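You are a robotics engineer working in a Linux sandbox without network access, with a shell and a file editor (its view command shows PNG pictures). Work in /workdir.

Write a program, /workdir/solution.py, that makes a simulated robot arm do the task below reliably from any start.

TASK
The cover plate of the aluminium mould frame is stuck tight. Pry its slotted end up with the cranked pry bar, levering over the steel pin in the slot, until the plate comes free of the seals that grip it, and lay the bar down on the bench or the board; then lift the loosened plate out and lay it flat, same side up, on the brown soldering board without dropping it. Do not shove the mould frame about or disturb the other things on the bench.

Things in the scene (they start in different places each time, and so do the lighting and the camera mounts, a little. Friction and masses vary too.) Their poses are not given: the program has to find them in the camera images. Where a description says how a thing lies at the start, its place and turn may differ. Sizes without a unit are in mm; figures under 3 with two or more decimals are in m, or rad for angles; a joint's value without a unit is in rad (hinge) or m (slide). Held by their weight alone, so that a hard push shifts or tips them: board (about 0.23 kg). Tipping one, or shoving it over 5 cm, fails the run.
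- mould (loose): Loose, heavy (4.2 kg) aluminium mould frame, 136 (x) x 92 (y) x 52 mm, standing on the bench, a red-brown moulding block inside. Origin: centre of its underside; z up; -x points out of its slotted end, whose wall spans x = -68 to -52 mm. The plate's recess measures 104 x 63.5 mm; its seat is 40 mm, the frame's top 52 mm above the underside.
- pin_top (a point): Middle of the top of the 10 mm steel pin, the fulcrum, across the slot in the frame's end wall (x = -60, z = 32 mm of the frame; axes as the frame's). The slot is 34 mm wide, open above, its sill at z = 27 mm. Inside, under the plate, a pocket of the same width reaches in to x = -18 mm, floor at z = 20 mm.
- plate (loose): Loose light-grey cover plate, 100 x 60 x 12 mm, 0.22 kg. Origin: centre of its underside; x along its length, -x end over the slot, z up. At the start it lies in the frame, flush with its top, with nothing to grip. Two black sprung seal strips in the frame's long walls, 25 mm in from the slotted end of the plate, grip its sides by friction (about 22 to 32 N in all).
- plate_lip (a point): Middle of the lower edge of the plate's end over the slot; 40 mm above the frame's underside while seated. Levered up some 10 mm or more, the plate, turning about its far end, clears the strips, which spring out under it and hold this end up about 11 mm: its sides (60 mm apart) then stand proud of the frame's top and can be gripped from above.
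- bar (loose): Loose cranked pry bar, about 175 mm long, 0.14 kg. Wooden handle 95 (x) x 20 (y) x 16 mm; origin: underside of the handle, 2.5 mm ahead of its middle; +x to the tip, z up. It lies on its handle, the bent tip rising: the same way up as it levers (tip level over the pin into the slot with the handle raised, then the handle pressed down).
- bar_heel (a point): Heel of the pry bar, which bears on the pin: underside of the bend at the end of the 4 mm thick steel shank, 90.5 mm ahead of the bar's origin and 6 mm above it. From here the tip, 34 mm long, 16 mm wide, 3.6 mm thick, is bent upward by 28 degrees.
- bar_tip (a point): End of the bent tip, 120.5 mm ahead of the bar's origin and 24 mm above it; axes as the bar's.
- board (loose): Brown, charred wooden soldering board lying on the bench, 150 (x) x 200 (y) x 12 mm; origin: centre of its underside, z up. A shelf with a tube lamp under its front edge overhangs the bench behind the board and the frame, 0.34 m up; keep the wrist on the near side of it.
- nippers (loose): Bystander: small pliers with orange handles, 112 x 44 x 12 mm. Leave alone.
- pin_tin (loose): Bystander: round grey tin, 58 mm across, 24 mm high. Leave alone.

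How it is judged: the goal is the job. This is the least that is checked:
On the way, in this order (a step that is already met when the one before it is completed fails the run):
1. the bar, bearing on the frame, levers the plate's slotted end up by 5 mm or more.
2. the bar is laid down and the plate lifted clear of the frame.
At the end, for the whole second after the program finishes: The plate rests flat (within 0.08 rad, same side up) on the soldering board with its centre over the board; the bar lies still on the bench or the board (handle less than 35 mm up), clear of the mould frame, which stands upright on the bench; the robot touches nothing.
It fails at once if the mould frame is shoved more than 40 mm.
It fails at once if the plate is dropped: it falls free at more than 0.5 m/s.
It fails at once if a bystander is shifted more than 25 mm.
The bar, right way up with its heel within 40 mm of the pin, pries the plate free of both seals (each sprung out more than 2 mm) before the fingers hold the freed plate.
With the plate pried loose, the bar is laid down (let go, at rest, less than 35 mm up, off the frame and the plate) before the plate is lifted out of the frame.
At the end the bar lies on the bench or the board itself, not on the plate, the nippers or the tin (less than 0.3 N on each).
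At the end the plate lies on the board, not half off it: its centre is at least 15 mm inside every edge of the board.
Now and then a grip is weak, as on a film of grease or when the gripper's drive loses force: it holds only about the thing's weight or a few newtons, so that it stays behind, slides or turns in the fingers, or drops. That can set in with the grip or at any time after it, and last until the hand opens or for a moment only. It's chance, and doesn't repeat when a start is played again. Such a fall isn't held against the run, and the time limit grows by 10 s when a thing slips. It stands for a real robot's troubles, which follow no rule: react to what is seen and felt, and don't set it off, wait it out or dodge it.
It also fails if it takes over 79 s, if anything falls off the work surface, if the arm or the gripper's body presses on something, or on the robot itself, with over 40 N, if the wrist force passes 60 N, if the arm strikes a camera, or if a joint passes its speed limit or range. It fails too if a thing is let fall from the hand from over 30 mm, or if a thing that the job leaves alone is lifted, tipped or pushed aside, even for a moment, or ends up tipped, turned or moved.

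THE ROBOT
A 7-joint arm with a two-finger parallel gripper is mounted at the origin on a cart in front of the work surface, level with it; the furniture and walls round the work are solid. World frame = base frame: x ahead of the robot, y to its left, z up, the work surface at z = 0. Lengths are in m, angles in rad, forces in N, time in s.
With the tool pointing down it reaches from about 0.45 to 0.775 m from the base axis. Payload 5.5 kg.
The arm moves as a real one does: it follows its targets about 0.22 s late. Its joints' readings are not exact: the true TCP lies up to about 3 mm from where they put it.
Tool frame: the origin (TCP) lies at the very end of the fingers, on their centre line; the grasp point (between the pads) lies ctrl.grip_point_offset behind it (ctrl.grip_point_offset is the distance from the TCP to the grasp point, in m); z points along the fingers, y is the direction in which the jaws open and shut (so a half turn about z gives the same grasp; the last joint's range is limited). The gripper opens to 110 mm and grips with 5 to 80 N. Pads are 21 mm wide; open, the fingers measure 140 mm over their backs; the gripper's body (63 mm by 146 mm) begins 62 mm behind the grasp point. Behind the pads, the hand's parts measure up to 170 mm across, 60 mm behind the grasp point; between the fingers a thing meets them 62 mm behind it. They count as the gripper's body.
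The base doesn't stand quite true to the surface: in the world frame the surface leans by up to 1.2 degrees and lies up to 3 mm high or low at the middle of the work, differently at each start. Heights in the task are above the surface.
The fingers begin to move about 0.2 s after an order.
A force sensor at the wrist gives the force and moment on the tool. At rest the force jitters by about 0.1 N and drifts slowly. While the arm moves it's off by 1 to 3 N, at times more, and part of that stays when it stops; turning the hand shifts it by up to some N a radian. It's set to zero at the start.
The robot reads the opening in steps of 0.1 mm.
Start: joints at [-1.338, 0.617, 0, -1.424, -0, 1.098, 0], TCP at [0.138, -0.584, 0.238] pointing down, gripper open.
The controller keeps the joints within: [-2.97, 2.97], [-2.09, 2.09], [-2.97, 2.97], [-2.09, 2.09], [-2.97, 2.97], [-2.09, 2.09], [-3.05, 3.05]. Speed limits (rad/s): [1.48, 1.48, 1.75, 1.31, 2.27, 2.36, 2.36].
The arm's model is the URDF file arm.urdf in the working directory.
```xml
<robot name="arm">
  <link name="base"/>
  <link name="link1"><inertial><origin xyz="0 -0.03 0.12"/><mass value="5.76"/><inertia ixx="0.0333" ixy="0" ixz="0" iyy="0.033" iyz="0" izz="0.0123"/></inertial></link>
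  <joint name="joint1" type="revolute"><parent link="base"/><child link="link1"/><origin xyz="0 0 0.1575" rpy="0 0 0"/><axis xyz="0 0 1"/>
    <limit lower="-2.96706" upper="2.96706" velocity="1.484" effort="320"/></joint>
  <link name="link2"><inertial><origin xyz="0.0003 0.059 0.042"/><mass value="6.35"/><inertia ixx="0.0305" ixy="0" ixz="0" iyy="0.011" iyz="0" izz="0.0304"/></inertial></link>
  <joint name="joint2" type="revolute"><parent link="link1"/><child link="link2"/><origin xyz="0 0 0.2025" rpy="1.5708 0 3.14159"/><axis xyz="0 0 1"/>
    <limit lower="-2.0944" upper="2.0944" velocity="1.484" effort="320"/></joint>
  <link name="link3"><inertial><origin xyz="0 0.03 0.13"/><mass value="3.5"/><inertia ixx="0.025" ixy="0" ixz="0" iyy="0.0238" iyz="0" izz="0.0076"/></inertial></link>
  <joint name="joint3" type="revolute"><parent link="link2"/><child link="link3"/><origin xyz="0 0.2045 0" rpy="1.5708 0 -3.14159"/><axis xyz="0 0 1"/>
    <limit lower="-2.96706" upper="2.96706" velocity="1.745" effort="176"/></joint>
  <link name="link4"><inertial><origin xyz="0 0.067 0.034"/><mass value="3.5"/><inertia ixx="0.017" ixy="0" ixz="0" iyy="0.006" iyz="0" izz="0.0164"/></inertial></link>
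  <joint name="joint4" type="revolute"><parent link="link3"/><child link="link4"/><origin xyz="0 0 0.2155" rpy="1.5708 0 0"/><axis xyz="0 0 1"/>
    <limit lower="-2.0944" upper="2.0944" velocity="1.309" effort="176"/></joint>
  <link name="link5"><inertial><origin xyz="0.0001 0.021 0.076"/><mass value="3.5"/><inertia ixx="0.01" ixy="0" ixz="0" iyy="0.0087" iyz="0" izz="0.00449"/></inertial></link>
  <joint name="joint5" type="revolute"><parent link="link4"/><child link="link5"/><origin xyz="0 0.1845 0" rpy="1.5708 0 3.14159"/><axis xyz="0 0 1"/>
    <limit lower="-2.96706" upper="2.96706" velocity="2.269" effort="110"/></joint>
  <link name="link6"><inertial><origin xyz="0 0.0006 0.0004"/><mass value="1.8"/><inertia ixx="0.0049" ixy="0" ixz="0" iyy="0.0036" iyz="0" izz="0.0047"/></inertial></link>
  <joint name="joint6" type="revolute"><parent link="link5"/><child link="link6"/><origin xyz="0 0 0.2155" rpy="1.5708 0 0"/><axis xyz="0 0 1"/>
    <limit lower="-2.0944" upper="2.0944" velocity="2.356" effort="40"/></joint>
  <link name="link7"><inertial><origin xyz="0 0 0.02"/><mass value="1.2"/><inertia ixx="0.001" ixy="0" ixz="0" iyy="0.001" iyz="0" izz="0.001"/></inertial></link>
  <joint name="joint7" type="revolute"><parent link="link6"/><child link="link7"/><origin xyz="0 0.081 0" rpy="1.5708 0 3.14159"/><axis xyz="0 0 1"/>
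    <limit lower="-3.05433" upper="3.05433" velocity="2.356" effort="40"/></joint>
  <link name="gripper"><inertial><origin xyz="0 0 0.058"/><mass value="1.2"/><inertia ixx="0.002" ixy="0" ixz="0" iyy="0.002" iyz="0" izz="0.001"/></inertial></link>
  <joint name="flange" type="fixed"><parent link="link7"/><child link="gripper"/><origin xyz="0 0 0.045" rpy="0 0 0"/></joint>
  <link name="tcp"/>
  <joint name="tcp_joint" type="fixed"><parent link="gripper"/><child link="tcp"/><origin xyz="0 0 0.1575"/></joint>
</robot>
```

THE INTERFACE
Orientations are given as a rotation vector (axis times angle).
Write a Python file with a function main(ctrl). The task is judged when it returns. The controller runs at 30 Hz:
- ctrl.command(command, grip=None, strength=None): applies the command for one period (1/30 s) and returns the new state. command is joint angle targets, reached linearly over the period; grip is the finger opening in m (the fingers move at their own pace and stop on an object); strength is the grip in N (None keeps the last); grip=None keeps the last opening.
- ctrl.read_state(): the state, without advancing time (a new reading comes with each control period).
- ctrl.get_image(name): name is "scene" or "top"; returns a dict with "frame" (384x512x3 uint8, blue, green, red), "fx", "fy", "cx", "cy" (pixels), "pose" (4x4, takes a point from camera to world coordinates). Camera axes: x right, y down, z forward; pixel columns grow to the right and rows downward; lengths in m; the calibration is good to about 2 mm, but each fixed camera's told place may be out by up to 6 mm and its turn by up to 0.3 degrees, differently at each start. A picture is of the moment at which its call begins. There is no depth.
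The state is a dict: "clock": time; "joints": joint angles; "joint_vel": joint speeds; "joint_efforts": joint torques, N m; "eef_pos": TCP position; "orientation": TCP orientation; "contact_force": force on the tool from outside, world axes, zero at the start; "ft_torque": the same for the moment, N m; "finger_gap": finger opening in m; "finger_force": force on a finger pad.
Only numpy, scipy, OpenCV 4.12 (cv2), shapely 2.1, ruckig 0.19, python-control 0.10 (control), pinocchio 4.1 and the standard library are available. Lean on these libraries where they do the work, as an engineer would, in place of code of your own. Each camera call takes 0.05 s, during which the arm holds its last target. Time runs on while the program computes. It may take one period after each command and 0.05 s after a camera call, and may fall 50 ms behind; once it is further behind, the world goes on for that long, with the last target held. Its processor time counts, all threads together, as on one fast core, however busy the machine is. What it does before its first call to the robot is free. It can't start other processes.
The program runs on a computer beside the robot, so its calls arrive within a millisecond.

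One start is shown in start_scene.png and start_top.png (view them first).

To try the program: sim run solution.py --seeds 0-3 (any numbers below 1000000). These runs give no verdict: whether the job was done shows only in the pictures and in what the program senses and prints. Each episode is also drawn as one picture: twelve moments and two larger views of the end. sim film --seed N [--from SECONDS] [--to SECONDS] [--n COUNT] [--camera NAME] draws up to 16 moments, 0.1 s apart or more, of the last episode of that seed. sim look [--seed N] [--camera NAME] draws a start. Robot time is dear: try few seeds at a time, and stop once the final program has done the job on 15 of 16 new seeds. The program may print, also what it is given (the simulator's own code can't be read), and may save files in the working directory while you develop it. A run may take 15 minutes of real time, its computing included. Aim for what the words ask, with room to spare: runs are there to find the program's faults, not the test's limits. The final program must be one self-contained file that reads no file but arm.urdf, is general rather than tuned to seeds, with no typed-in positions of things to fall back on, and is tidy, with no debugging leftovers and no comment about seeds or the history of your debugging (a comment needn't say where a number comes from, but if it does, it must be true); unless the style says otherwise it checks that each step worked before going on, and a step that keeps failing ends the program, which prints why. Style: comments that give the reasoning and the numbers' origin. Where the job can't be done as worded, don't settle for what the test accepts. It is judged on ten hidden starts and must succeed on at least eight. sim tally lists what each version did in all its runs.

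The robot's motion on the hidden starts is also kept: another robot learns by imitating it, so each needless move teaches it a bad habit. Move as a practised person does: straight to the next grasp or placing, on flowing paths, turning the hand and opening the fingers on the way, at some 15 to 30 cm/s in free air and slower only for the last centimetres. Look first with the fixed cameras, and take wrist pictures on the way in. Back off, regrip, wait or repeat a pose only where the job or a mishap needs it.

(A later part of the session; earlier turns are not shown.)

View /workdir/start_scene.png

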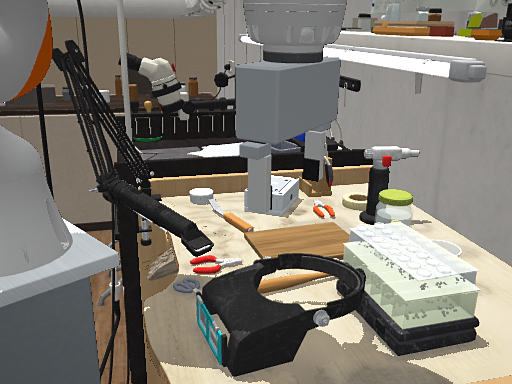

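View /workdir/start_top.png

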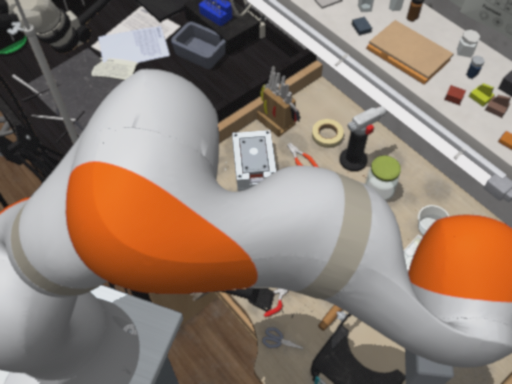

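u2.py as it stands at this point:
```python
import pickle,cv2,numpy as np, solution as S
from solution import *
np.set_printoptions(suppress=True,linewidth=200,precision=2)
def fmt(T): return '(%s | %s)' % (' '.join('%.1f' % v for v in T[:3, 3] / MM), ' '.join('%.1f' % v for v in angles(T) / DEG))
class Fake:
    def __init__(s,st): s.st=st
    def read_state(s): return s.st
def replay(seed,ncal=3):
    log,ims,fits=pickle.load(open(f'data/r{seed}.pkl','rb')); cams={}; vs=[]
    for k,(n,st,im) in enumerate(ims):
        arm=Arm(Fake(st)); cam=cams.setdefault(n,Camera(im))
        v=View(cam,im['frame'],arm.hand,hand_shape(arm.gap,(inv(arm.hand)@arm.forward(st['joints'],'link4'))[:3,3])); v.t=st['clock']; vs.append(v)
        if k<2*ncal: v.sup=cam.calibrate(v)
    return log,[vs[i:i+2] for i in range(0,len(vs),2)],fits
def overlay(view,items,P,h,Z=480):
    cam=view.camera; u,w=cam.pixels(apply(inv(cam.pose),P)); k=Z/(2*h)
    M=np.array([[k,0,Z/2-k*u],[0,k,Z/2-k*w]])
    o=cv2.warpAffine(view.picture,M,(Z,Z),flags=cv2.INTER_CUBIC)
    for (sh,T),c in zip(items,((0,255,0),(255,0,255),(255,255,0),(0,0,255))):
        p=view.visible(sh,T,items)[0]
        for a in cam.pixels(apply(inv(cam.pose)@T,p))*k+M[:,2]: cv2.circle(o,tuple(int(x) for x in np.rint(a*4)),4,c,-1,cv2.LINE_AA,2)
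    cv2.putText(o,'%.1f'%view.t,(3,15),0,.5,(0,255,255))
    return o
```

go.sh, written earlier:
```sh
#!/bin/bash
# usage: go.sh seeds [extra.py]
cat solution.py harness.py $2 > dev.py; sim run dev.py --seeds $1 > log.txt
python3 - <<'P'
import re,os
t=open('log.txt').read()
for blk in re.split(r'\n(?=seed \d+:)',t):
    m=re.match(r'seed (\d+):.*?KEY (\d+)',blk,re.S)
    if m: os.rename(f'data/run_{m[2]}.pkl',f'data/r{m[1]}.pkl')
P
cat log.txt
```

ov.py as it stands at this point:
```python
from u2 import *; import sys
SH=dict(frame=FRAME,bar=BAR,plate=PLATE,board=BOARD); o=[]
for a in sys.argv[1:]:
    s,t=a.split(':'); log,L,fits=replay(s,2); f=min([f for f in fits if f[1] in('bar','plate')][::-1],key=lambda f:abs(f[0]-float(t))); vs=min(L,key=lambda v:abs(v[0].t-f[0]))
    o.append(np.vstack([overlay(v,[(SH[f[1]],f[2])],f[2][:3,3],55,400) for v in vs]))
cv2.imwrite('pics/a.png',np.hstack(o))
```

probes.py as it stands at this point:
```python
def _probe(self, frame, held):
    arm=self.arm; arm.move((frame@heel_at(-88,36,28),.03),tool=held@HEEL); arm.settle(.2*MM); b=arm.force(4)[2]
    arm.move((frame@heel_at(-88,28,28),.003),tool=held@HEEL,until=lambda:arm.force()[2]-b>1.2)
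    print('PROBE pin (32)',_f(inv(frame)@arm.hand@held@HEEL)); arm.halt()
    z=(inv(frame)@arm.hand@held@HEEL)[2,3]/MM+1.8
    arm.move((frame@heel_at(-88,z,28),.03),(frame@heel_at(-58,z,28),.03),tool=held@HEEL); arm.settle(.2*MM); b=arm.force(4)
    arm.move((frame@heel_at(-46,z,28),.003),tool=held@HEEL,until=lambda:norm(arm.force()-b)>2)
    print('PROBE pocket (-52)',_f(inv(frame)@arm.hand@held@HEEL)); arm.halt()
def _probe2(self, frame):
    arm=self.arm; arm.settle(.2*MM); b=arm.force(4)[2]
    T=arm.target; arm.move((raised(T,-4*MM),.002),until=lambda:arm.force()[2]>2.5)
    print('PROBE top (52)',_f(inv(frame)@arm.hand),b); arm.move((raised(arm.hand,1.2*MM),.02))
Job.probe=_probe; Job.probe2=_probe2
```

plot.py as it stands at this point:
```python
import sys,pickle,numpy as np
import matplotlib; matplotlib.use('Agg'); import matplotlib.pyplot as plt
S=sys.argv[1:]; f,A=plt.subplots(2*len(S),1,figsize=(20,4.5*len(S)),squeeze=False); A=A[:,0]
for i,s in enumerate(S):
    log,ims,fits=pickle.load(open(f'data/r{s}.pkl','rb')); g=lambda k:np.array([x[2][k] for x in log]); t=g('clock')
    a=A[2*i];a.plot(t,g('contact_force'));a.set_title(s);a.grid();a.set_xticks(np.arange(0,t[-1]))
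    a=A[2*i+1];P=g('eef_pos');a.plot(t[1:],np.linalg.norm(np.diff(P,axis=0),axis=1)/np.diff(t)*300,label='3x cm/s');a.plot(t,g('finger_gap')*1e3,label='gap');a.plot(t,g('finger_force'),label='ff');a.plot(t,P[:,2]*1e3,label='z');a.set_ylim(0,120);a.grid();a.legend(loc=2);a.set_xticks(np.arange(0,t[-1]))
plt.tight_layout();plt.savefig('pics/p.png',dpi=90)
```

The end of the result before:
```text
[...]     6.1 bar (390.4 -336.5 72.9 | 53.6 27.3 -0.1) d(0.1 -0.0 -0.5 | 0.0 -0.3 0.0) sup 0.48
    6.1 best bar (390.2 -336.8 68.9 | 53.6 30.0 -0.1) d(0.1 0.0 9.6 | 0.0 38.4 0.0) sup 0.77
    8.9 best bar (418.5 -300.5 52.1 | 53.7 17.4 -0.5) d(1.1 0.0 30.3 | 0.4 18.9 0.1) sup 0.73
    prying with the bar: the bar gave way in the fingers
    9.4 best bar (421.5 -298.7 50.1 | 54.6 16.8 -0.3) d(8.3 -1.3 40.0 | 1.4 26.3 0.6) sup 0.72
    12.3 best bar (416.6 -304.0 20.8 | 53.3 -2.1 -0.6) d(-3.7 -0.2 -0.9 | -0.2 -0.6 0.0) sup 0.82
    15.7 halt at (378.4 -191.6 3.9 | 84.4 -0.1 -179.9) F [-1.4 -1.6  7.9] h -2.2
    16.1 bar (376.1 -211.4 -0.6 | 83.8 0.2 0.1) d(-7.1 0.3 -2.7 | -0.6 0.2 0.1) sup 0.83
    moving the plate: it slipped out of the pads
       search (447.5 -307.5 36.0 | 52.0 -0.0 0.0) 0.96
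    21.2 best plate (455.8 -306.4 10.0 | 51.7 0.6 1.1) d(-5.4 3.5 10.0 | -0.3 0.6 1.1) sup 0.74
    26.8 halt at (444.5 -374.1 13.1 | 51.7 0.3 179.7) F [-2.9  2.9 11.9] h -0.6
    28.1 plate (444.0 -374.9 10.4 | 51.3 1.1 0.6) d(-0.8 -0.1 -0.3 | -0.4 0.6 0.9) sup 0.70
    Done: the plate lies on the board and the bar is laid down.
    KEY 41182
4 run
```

```bash
cd /workdir; for s in 5 6 7 8; do cp data/r$s.pkl data/rn$s.pkl; done; cat > t10.py <<'E'
from u2 import *
o=[]
for s in ('m0','k1','k3','m4','m6','n5','n7','n8'):
    log,L,fits=replay(s,1); fr=[f for f in fits if f[1]=='frame'][1]; vs=min(L,key=lambda v:abs(v[0].t-fr[0])); [v.camera.calibrate(v) for v in vs]; arm=Arm(Fake(log[0][2]))
    g=[f for f in fits if f[1]=='bar' and f[0]==fr[0]][0][3]
    b0=fits[1][2]; b1=locate(L[0],BAR,b0,LYING)[0]; d=inv(b0)@b1; g2=g@pose(d[0,3],0,d[2,3],pitch=angles(d)[1])
    op=dict(screens=[(FRAME,fr[2])],pivot=BAR_GRIP); tip=lambda T:apply(inv(g)@T,[.1205,0,.022])[[0,2]]*1e3-[120.5,22]
    R=[locate(vs,BAR,g2,sp,re,**op) for sp,re in ((GRIPPED,NARROW),(dict(x=.5*MM,z=1*MM,pitch=.2*DEG),WIDE),(SLIPPED,WIDE))]
    print(s,'recal',tip(g2),*['%s %.2f'%(tip(T),su) for T,su in R])
    if s in('n7','n8'):
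        o.append(np.vstack([overlay(v,[(BAR,R[1][0])],apply(g,[.03,0,0]),35,400) for v in vs]))
    if s=='n8':o.append(np.vstack([overlay(v,[(BAR,fits[5][2])],apply(g,[.03,0,0]),35,400) for v in vs]))
    if s=='n7':P=fits[-2][2];o.append(np.vstack([overlay(v,[(PLATE,P)],P[:3,3],40,400) for v in L[-1]]))
cv2.imwrite('pics/a.png',np.hstack(o))
E
python3 t10.py
```

View /workdir/pics/a.png

```text
m0 recal [ 0.61 -0.51] [ 0.69 -1.09] 0.81 [ 0.65 -0.75] 0.80 [ 0.88 -4.83] 0.85
k1 recal [-0.43 -0.07] [-0.48  0.33] 0.81 [-0.43  0.01] 0.81 [0.05 1.15] 0.81
k3 recal [ 0.52 -0.08] [ 0.51 -0.05] 0.77 [ 0.56 -0.93] 0.80 [ 1.2  -1.85] 0.83
m4 recal [-0.55  1.04] [-0.6  1.4] 0.76 [-0.56  1.03] 0.76 [-0.4   2.15] 0.76
m6 recal [-0.41  0.49] [-0.5   0.92] 0.77 [-0.49  0.38] 0.77 [-1.54  2.4 ] 0.80
n5 recal [0.62 0.16] [0.56 0.37] 0.82 [ 0.56 -0.24] 0.78 [-0.72  3.17] 0.82
n7 recal [0.11 0.08] [ 0.09 -0.01] 0.76 [ 0.21 -1.27] 0.77 [ 1.25 -0.93] 0.80
n8 recal [ 1.73 -2.49] [ 1.73 -2.7 ] 0.60 [ 1.79 -3.65] 0.66 [ 2.6  -9.27] 0.79
```

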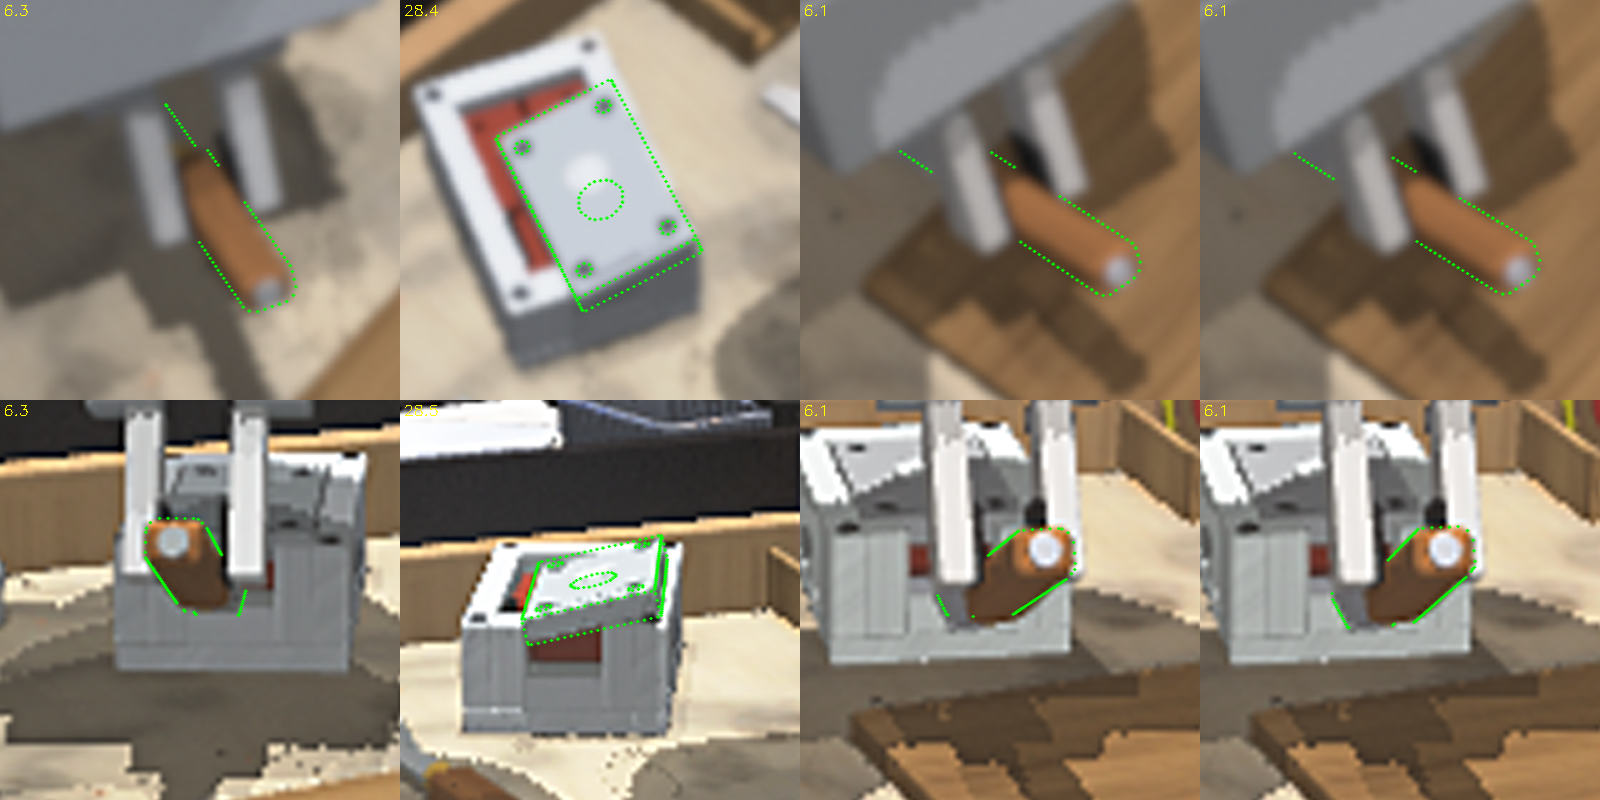

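```bash
cd /workdir; cat > t11.py <<'E'
from u2 import *
for s in ('n8','m0'):
    log,L,fits=replay(s,2)
    print(s,np.array([[st['clock'],st['finger_gap']*1e3,st['finger_force'],st['eef_pos'][2]*1e3,*st['contact_force']] for q,g,st in log if 4.3<st['clock']<6.2])[::3])
E
python3 t11.py; cat > probes.py <<'E'
_lever=Job.lever
def _probe(self, in_slot):
    arm,frame,held=self.arm,self.frame,self.held
    arm.move((frame@heel_at(-89,38,28),.03),tool=held@HEEL); b=arm.state['ft_torque']@frame[:3,1]
    arm.move(creep=.014,until=lambda:arm.state['ft_torque']@frame[:3,1]-b>.07)
    print('PROBE pin (32)',_f(inv(frame)@arm.hand@held@HEEL)); _C['c'].fits.append((0,'touch',arm.hand,frame,0)); raise Failure('probe')
Job.lever=_probe
E
./go.sh 0,3,5,7,8 probes.py | grep -v "^ *2\.2\|drawn\|search\|peaks"; for s in 0 3 5 7 8; do cp data/r$s.pkl data/rp$s.pkl; done
```

```text
n8 [[ 4.33 40.04  0.    6.85  0.38  0.46  0.01]
 [ 4.42 40.04  0.    6.46  0.13  0.47  0.04]
 [ 4.53 25.74  2.64  6.3   2.45  0.47  0.2 ]
 [ 4.62 19.47 59.93  6.28 -0.43  0.73  4.8 ]
 [ 4.72 19.47 59.91  6.85 -0.08  0.67 -3.12]
 [ 4.83 19.47 59.91 12.33  0.29  0.82 -3.11]
 [ 4.92 19.47 59.91 24.77 -0.26  1.97 -2.12]
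 [ 5.03 19.47 59.91 40.47 -0.5   0.85 -0.55]
 [ 5.12 19.47 59.91 53.16 -1.07  1.76 -0.27]
 [ 5.22 19.47 59.91 61.14  0.59  1.8  -0.76]
 [ 5.33 19.8  17.36 66.63 -1.5   1.69 -1.01]
 [ 5.42 19.36 60.   71.09 -0.14 -0.83 -1.22]
 [ 5.53 19.36 60.   74.93  0.08 -1.31 -2.07]
 [ 5.62 19.36 60.   77.49 -0.2  -1.58  0.35]
 [ 5.72 19.36 60.   77.41 -0.37 -1.4  -1.18]
 [ 5.83 19.36 60.   75.15  0.94  0.86 -1.23]
 [ 5.92 19.36 60.   72.69  0.93  1.09 -1.98]
 [ 6.03 19.36 60.   71.46  0.51  0.5  -1.93]]
m0 [[ 4.33 40.04  0.    6.84 -0.24  0.09 -0.67]
 [ 4.43 40.04  0.    6.2  -0.3   0.18 -0.6 ]
 [ 4.53 40.04  0.    5.94 -0.09  0.07 -0.43]
 [ 4.63 19.58 60.01  5.84 -0.73  0.12  2.59]
 [ 4.73 19.58 60.    5.85 -0.28 -0.09  1.32]
 [ 4.83 19.8  30.91  7.46 -0.02  0.03 -3.65]
 [ 4.93 19.8  21.67 15.34  0.5   1.05 -3.16]
 [ 5.03 19.58 60.   29.44  0.23  0.58 -2.29]
 [ 5.13 19.58 60.   44.48 -1.77  0.86 -1.45]
 [ 5.23 19.58 60.   54.8  -0.06  0.36 -0.81]
 [ 5.33 19.58 60.   60.84 -0.45  0.98 -1.53]
 [ 5.43 19.58 60.   64.92 -0.48  0.59 -1.52]
 [ 5.53 19.58 60.   68.23  0.06  0.14 -0.71]
 [ 5.63 19.58 60.   71.4  -1.5   0.89 -1.36]
 [ 5.73 19.58 60.   74.39  1.12 -1.04  0.06]
 [ 5.83 19.58 60.   77.16  1.01 -1.52 -1.88]
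 [ 5.93 19.58 60.   79.46  1.55 -1.18  0.05]
 [ 6.03 19.58 60.   80.14  0.45 -2.39 -0.38]
 [ 6.13 19.58 60.   78.43 -0.46 -1.97 -1.05]]
seed 0: ran (10.22 s, 0.22 s of it while the program computed)
  printed:
    6.4 frame (541.2 -203.8 1.0 | 60.9 -0.2 -0.7) d(2.1 -2.5 -0.3 | -0.1 -0.0 -0.5) sup 0.85
    6.4 bar (444.3 -371.2 74.7 | 60.9 26.9 -0.2) d(0.1 0.0 -0.5 | 0.0 -0.3 -0.0) sup 0.86
    6.4 best bar (444.8 -370.4 73.7 | 60.9 26.4 -0.2) d(1.4 0.0 -0.9 | 0.0 -0.8 -0.0) sup 0.87
    8.8 halt at (463.3 -341.7 66.4 | 60.5 28.1 179.1) F [ 0.  -0.8  1. ] 
    PROBE pin (32) (-89.1 0.1 30.5 | -0.0 28.0 -0.0)
    Stopped: probe.
    KEY 70942
seed 3: ran (9.71 s, 0.24 s of it while the program computed)
  printed:
    6.2 frame (532.2 -158.5 -2.0 | 45.1 -0.4 -1.2) d(1.4 -1.6 0.9 | -0.6 -0.1 -0.9) sup 0.87
    6.2 bar (395.7 -294.9 70.4 | 45.7 26.9 -0.2) d(0.0 -0.0 -0.2 | 0.0 -0.1 0.0) sup 0.80
    6.2 best bar (396.1 -294.5 68.6 | 45.7 26.8 -0.2) d(1.3 0.0 -1.5 | 0.0 -0.2 0.0) sup 0.84
    8.3 halt at (419.0 -269.8 64.3 | 44.4 27.7 178.6) F [-0.1 -1.   0.3] 
    PROBE pin (32) (-89.1 0.1 32.3 | -0.0 28.0 -0.0)
    Stopped: probe.
    KEY 92237
seed 5: ran (10.97 s, 0.24 s of it while the program computed)
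  printed:
    6.3 frame (510.8 -179.0 -1.4 | 45.6 -0.4 -0.1) d(1.0 -1.6 0.2 | -0.6 -0.1 -0.5) sup 0.87
    6.3 bar (376.3 -316.7 71.6 | 46.5 26.8 0.5) d(0.0 -0.0 -0.1 | 0.0 -0.1 -0.0) sup 0.88
    6.3 best bar (375.7 -317.4 72.1 | 46.5 25.1 0.5) d(-1.1 0.0 0.0 | 0.0 -1.8 -0.0) sup 0.88
    PROBE pin (32) (-89.1 0.0 25.2 | 0.0 28.0 0.0)
    Stopped: probe.
    KEY 06700
seed 7: ran (9.06 s, 0.23 s of it while the program computed)
  printed:
    6.3 frame (535.8 -143.6 1.6 | 38.9 -0.7 0.5) d(0.2 -0.6 0.7 | -0.2 -0.3 0.4) sup 0.84
    6.3 bar (386.3 -264.1 73.6 | 39.3 26.9 0.2) d(0.0 -0.0 -0.3 | 0.0 -0.0 -0.0) sup 0.65
    6.3 best bar (386.7 -263.8 71.2 | 39.3 28.9 0.2) d(1.5 0.0 -2.2 | 0.0 2.0 0.0) sup 0.76
    7.7 halt at (412.4 -244.1 71.2 | 39.2 27.3 -179.4) F [0.1 0.1 1.6] 
    PROBE pin (32) (-89.0 -0.0 36.3 | -0.0 28.0 -0.0)
    Stopped: probe.
    KEY 70584
seed 8: ran (9.61 s, 0.34 s of it while the program computed)
  printed:
    6.1 frame (506.5 -182.9 -2.3 | 53.5 0.5 -0.6) d(1.9 -1.3 -0.5 | -0.1 0.2 -0.3) sup 0.89
    6.1 bar (390.4 -336.5 73.0 | 53.6 27.4 -0.1) d(0.0 -0.0 -0.5 | 0.0 -0.2 -0.0) sup 0.38
    6.1 best bar (390.8 -336.0 70.1 | 53.6 26.7 -0.1) d(1.3 -0.0 10.7 | -0.0 35.1 0.0) sup 0.82
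    8.2 halt at (411.7 -309.5 69.6 | 53.1 29.3 179.4) F [-0.6 -0.5  1. ] 
    PROBE pin (32) (-89.0 0.0 32.5 | -0.0 28.0 -0.0)
    Stopped: probe.
    KEY 41182
5 run
```

```bash
cd /workdir; cat > t12.py <<'E'
from u2 import *
import matplotlib; matplotlib.use('Agg'); import matplotlib.pyplot as plt
f,A=plt.subplots(5,2,figsize=(20,13))
for a,s in zip(A,('p5','p7','p8','n8','m0')):
    log,ims,fits=pickle.load(open(f'data/r{s}.pkl','rb')); g=lambda k:np.array([x[2][k] for x in log]); t=g('clock');m=(t>4)&(t<10)
    a[0].plot(t[m],g('finger_force')[m],'.-',t[m],(g('finger_gap')[m]*1e3-19)*50);a[0].set_ylim(0,70);a[0].set_title(s);a[1].plot(t[m],g('contact_force')[m,2],t[m],10*g('ft_torque')[m]@fits[0][2][:3,1]);a[1].grid()
plt.tight_layout();plt.savefig('pics/p.png',dpi=80)
o=[]
for s in ('p5','p7','p8','p3'):
    log,L,fits=replay(s,2);o.append(np.vstack([overlay(v,[(BAR,fits[5][2])],apply(fits[5][2],[.03,0,0]),28,480) for v in L[1]]))
cv2.imwrite('pics/a.png',np.hstack(o))
E
python3 t12.py
```

View /workdir/pics/p.png

View /workdir/pics/a.png

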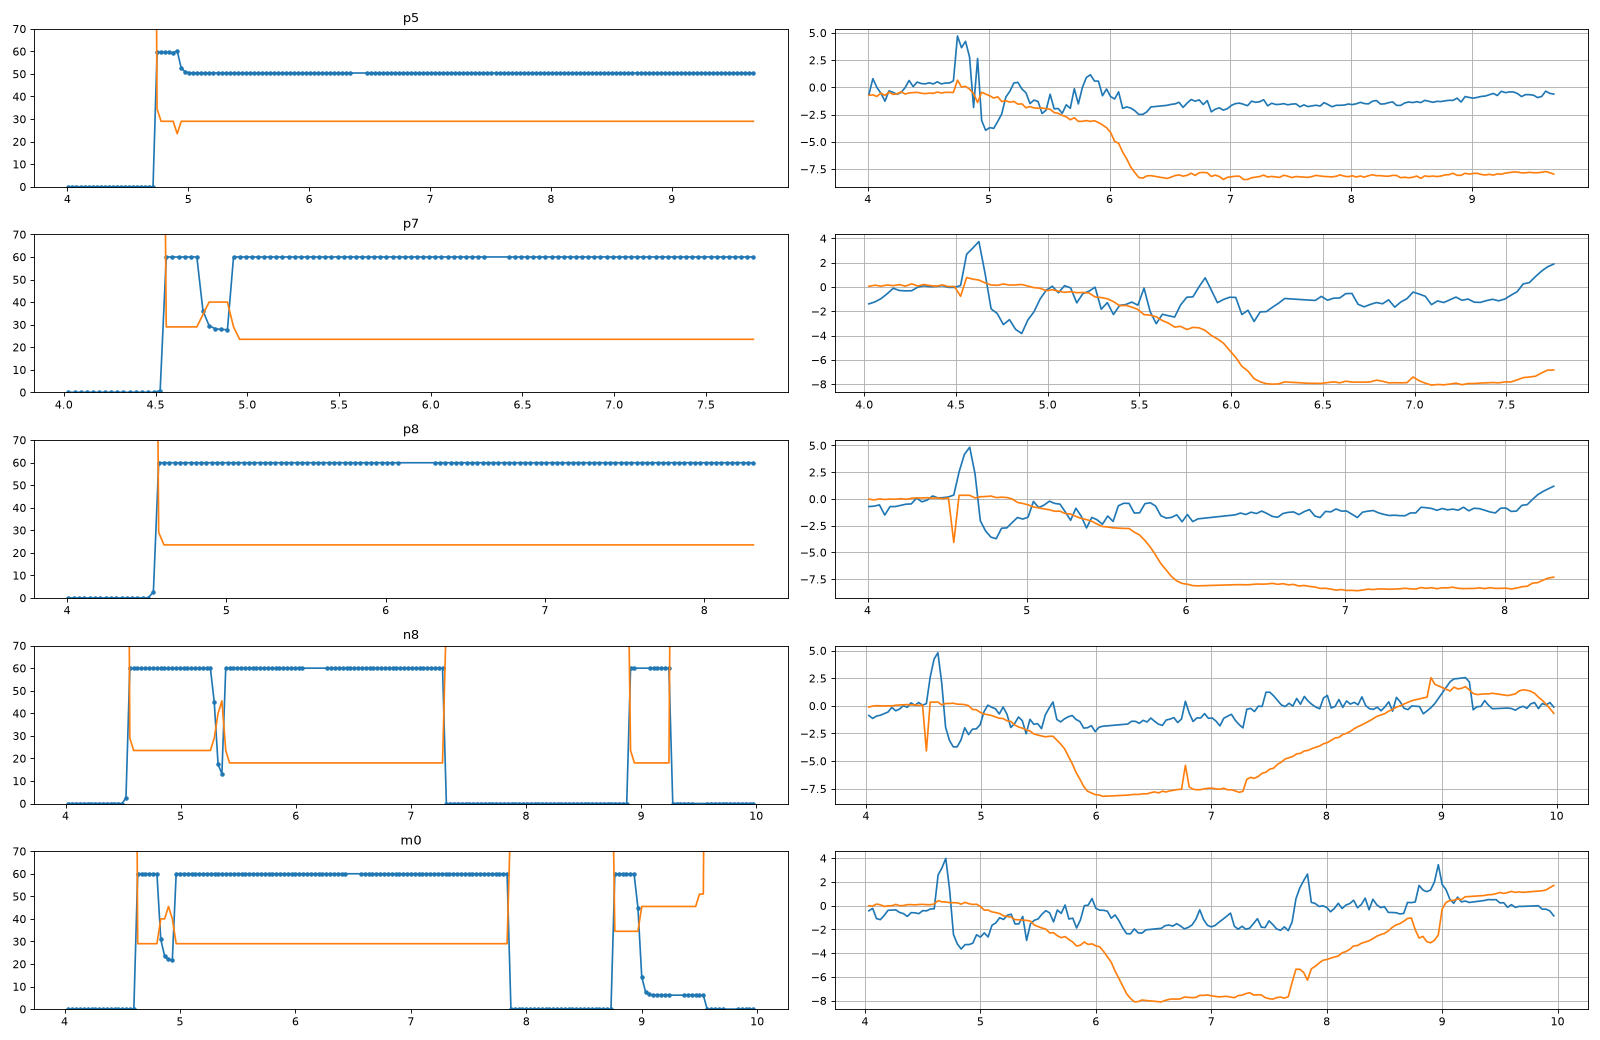

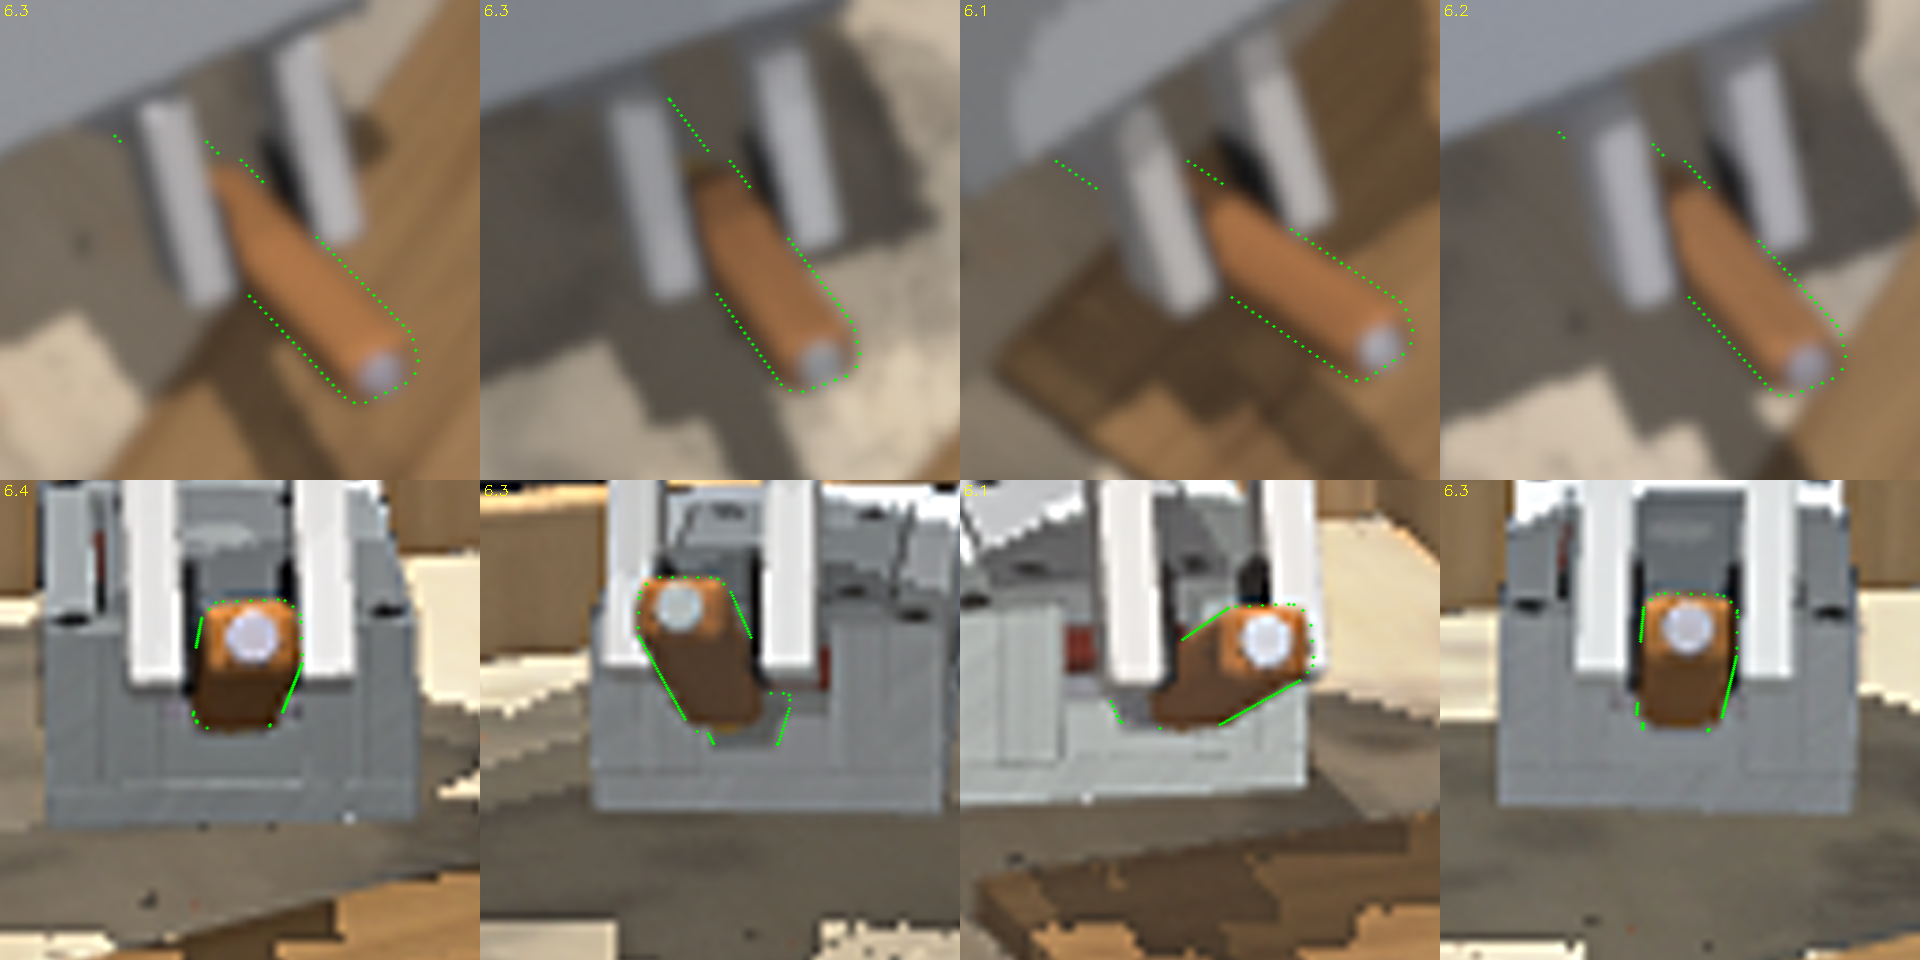

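```bash
cd /workdir; cat > t13.py <<'E'
from u2 import *
def mk(neckx,cap,c=3,lines=True):
    section = [(-10+c, 0), (10-c, 0), (10, c), (10, 16-c), (10-c, 16), (c-10, 16), (-10, 16-c), (-10, c), (c-10, 0)]
    butt, neck = ([(x, y, z) for y, z in section] for x in (-49, neckx))
    shank = box((53, 90.5), (-8, 8), (6, 10))
    tip = apply(pose(90.5, 0, 6, pitch=-28 * DEG), box((0, 34), (-8, 8), (0, 3.6)))
    steel = [e for e in box_edges(shank) + box_edges(tip) if abs(e[:, 0].mean() - 90) > 3]
    ln=(chain(neck)*lines)+(chain([(cap,y,z) for y,z,_ in circle(0,8,0,5.5)])*2 if cap else [])
    return Shape([butt + neck, shank, tip], ln, chain(butt) + list(zip(butt[:8], neck)) + steel, shaded=np.inf)
data=[]
for s in ('p0','p3','p7','p8','p5','k1','k3','m4','m6','n5','n6','n7','m0','n8'):
    log,L,fits=replay(s,1); fr=[f for f in fits if f[1]=='frame'][1]; vs=min(L,key=lambda v:abs(v[0].t-fr[0])); [v.camera.calibrate(v) for v in vs]
    g=[f for f in fits if f[1]=='bar' and f[0]==fr[0]][0][3]; data.append((s,vs,fr[2],g,[f[2] for f in fits if f[1]=='touch']))
for a in ((45,0,3,0),(44,0,3,2),(44,-51,3,2),(44,-51,2,2),(43,-51,2.5,3),(45,-51,2.5,2)):
  sh=mk(*a)
  for sp in (SLIPPED,dict(x=.7*MM,z=1.5*MM,pitch=2*DEG)):
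    o=[];p=[];x=[];su=[]
    for s,vs,fr,g,t in data:
        T,u=locate(vs,sh,g,sp,screens=[(FRAME,fr)],pivot=BAR_GRIP);su.append(u)
        if t and s!='p5':o.append(apply(inv(fr)@t[0]@inv(vs[1].hand)@T@HEEL@pose(pitch=-28*DEG),[.029,0,0])[2]*1e3)
        p.append(angles(inv(g)@T)[1]/DEG);x.append((inv(g)@T)[0,3]*1e3)
    print(a,np.round(o,1),np.round(p,1),'x %.1f sup %.3f'%(np.mean(x),np.mean(su)))
for s in ('k1','m0','m4','n5','n6'):
    log,L,fits=replay(s,1); g=lambda k:np.array([x[2][k] for x in log]); ff=g('finger_force'); i=np.where((abs(ff-10)<.1)&(g('finger_gap')<.03))[0][-1]; ax=fits[1][2][:3,1]
    j=np.argmax(ff>1); print(s,(g('ft_torque')[i-12:i-2].mean(0)-g('ft_torque')[j-9:j-1].mean(0))@ax/1.37*1e3,fmt(inv(fits[1][2])@[f[2] for f in fits if f[1]=='bar'][-1]))
E
python3 t13.py
```

```text
(45, 0, 3, 0) [30.5 31.2 28.8 32.6] [-0.8 -0.3  2.6 -0.9 -1.6 -0.7 -0.3 -0.5 -1.2 -1.5 -1.1 -0.5  1.8  2.4] x 0.4 sup 0.814
(45, 0, 3, 0) [30.8 32.2 32.1 33.3] [-0.7 -0.5  1.5 -0.8 -1.3 -0.6 -0.6 -0.5 -1.2 -1.3 -1.  -0.7  1.8  1.9] x 0.1 sup 0.816
(44, 0, 3, 2) [30.8 32.1 30.6 32.4] [-0.7 -0.3  1.8 -0.7 -1.4 -0.7 -0.3 -0.5 -1.2 -1.5 -1.1 -1.2  1.9  2.4] x -0.1 sup 0.833
(44, 0, 3, 2) [30.9 31.7 32.1 32.8] [-0.7 -0.3  1.5 -0.7 -1.3 -0.7 -0.3 -0.5 -1.2 -1.4 -1.  -1.1  1.9  2.3] x 0.1 sup 0.824
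(44, -51, 3, 2) [30.7 31.9 30.9 32.6] [-0.8 -0.7  1.8 -0.8 -1.5 -0.7 -0.6 -0.6 -1.2 -1.4 -1.  -1.1  1.9  2.4] x 0.1 sup 0.845
(44, -51, 3, 2) [30.9 31.8 32.  32.9] [-0.8 -0.5  1.5 -0.7 -1.5 -0.7 -0.5 -0.6 -1.2 -1.3 -1.1 -1.1  1.9  2.1] x 0.0 sup 0.836
(44, -51, 2, 2) [30.9 32.3 32.  32.8] [-0.9 -0.7  1.4 -1.  -1.6 -0.8 -0.7 -0.6 -1.2 -1.5 -1.3 -1.4  1.8  2.2] x 0.2 sup 0.812
(44, -51, 2, 2) [31.2 32.6 32.8 33.3] [-0.9 -0.8  1.2 -0.9 -1.7 -0.9 -0.8 -0.6 -1.3 -1.4 -1.3 -1.2  1.8  1.9] x 0.1 sup 0.795
(43, -51, 2.5, 3) [30.8 31.9 31.3 32.4] [-0.9 -0.5  1.6 -0.8 -1.5 -0.9 -0.5 -0.6 -1.2 -1.4 -1.1 -1.2  2.   2.4] x 0.1 sup 0.834
(43, -51, 2.5, 3) [31.  32.  32.3 32.8] [-0.8 -0.6  1.4 -0.6 -1.5 -0.8 -0.4 -0.6 -1.3 -1.4 -1.2 -1.1  1.9  2.3] x 0.1 sup 0.822
(45, -51, 2.5, 2) [30.8 32.1 31.4 32.7] [-0.9 -0.7  1.6 -0.9 -1.7 -0.8 -0.7 -0.6 -1.1 -1.5 -1.2 -1.3  1.8  2.3] x 0.2 sup 0.834
(45, -51, 2.5, 2) [31.1 32.5 32.3 33.2] [-0.9 -0.8  1.4 -0.8 -1.6 -0.9 -0.6 -0.6 -1.3 -1.5 -1.2 -1.2  1.8  2.1] x 0.1 sup 0.819
k1 -117.86541675286877 (-0.6 -0.1 -0.4 | -0.5 0.2 0.1)
m0 -36.513055699945674 (4.1 0.2 -0.6 | -0.5 -0.2 0.1)
m4 -10.755529693356456 (-0.6 -0.1 1.2 | -0.8 0.1 0.1)
n5 33.25185225774928 (-3.0 -0.3 -0.1 | -1.2 -0.0 0.0)
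n6 -140.74600385288073 (-0.9 0.5 0.0 | -0.4 -0.1 0.1)
```

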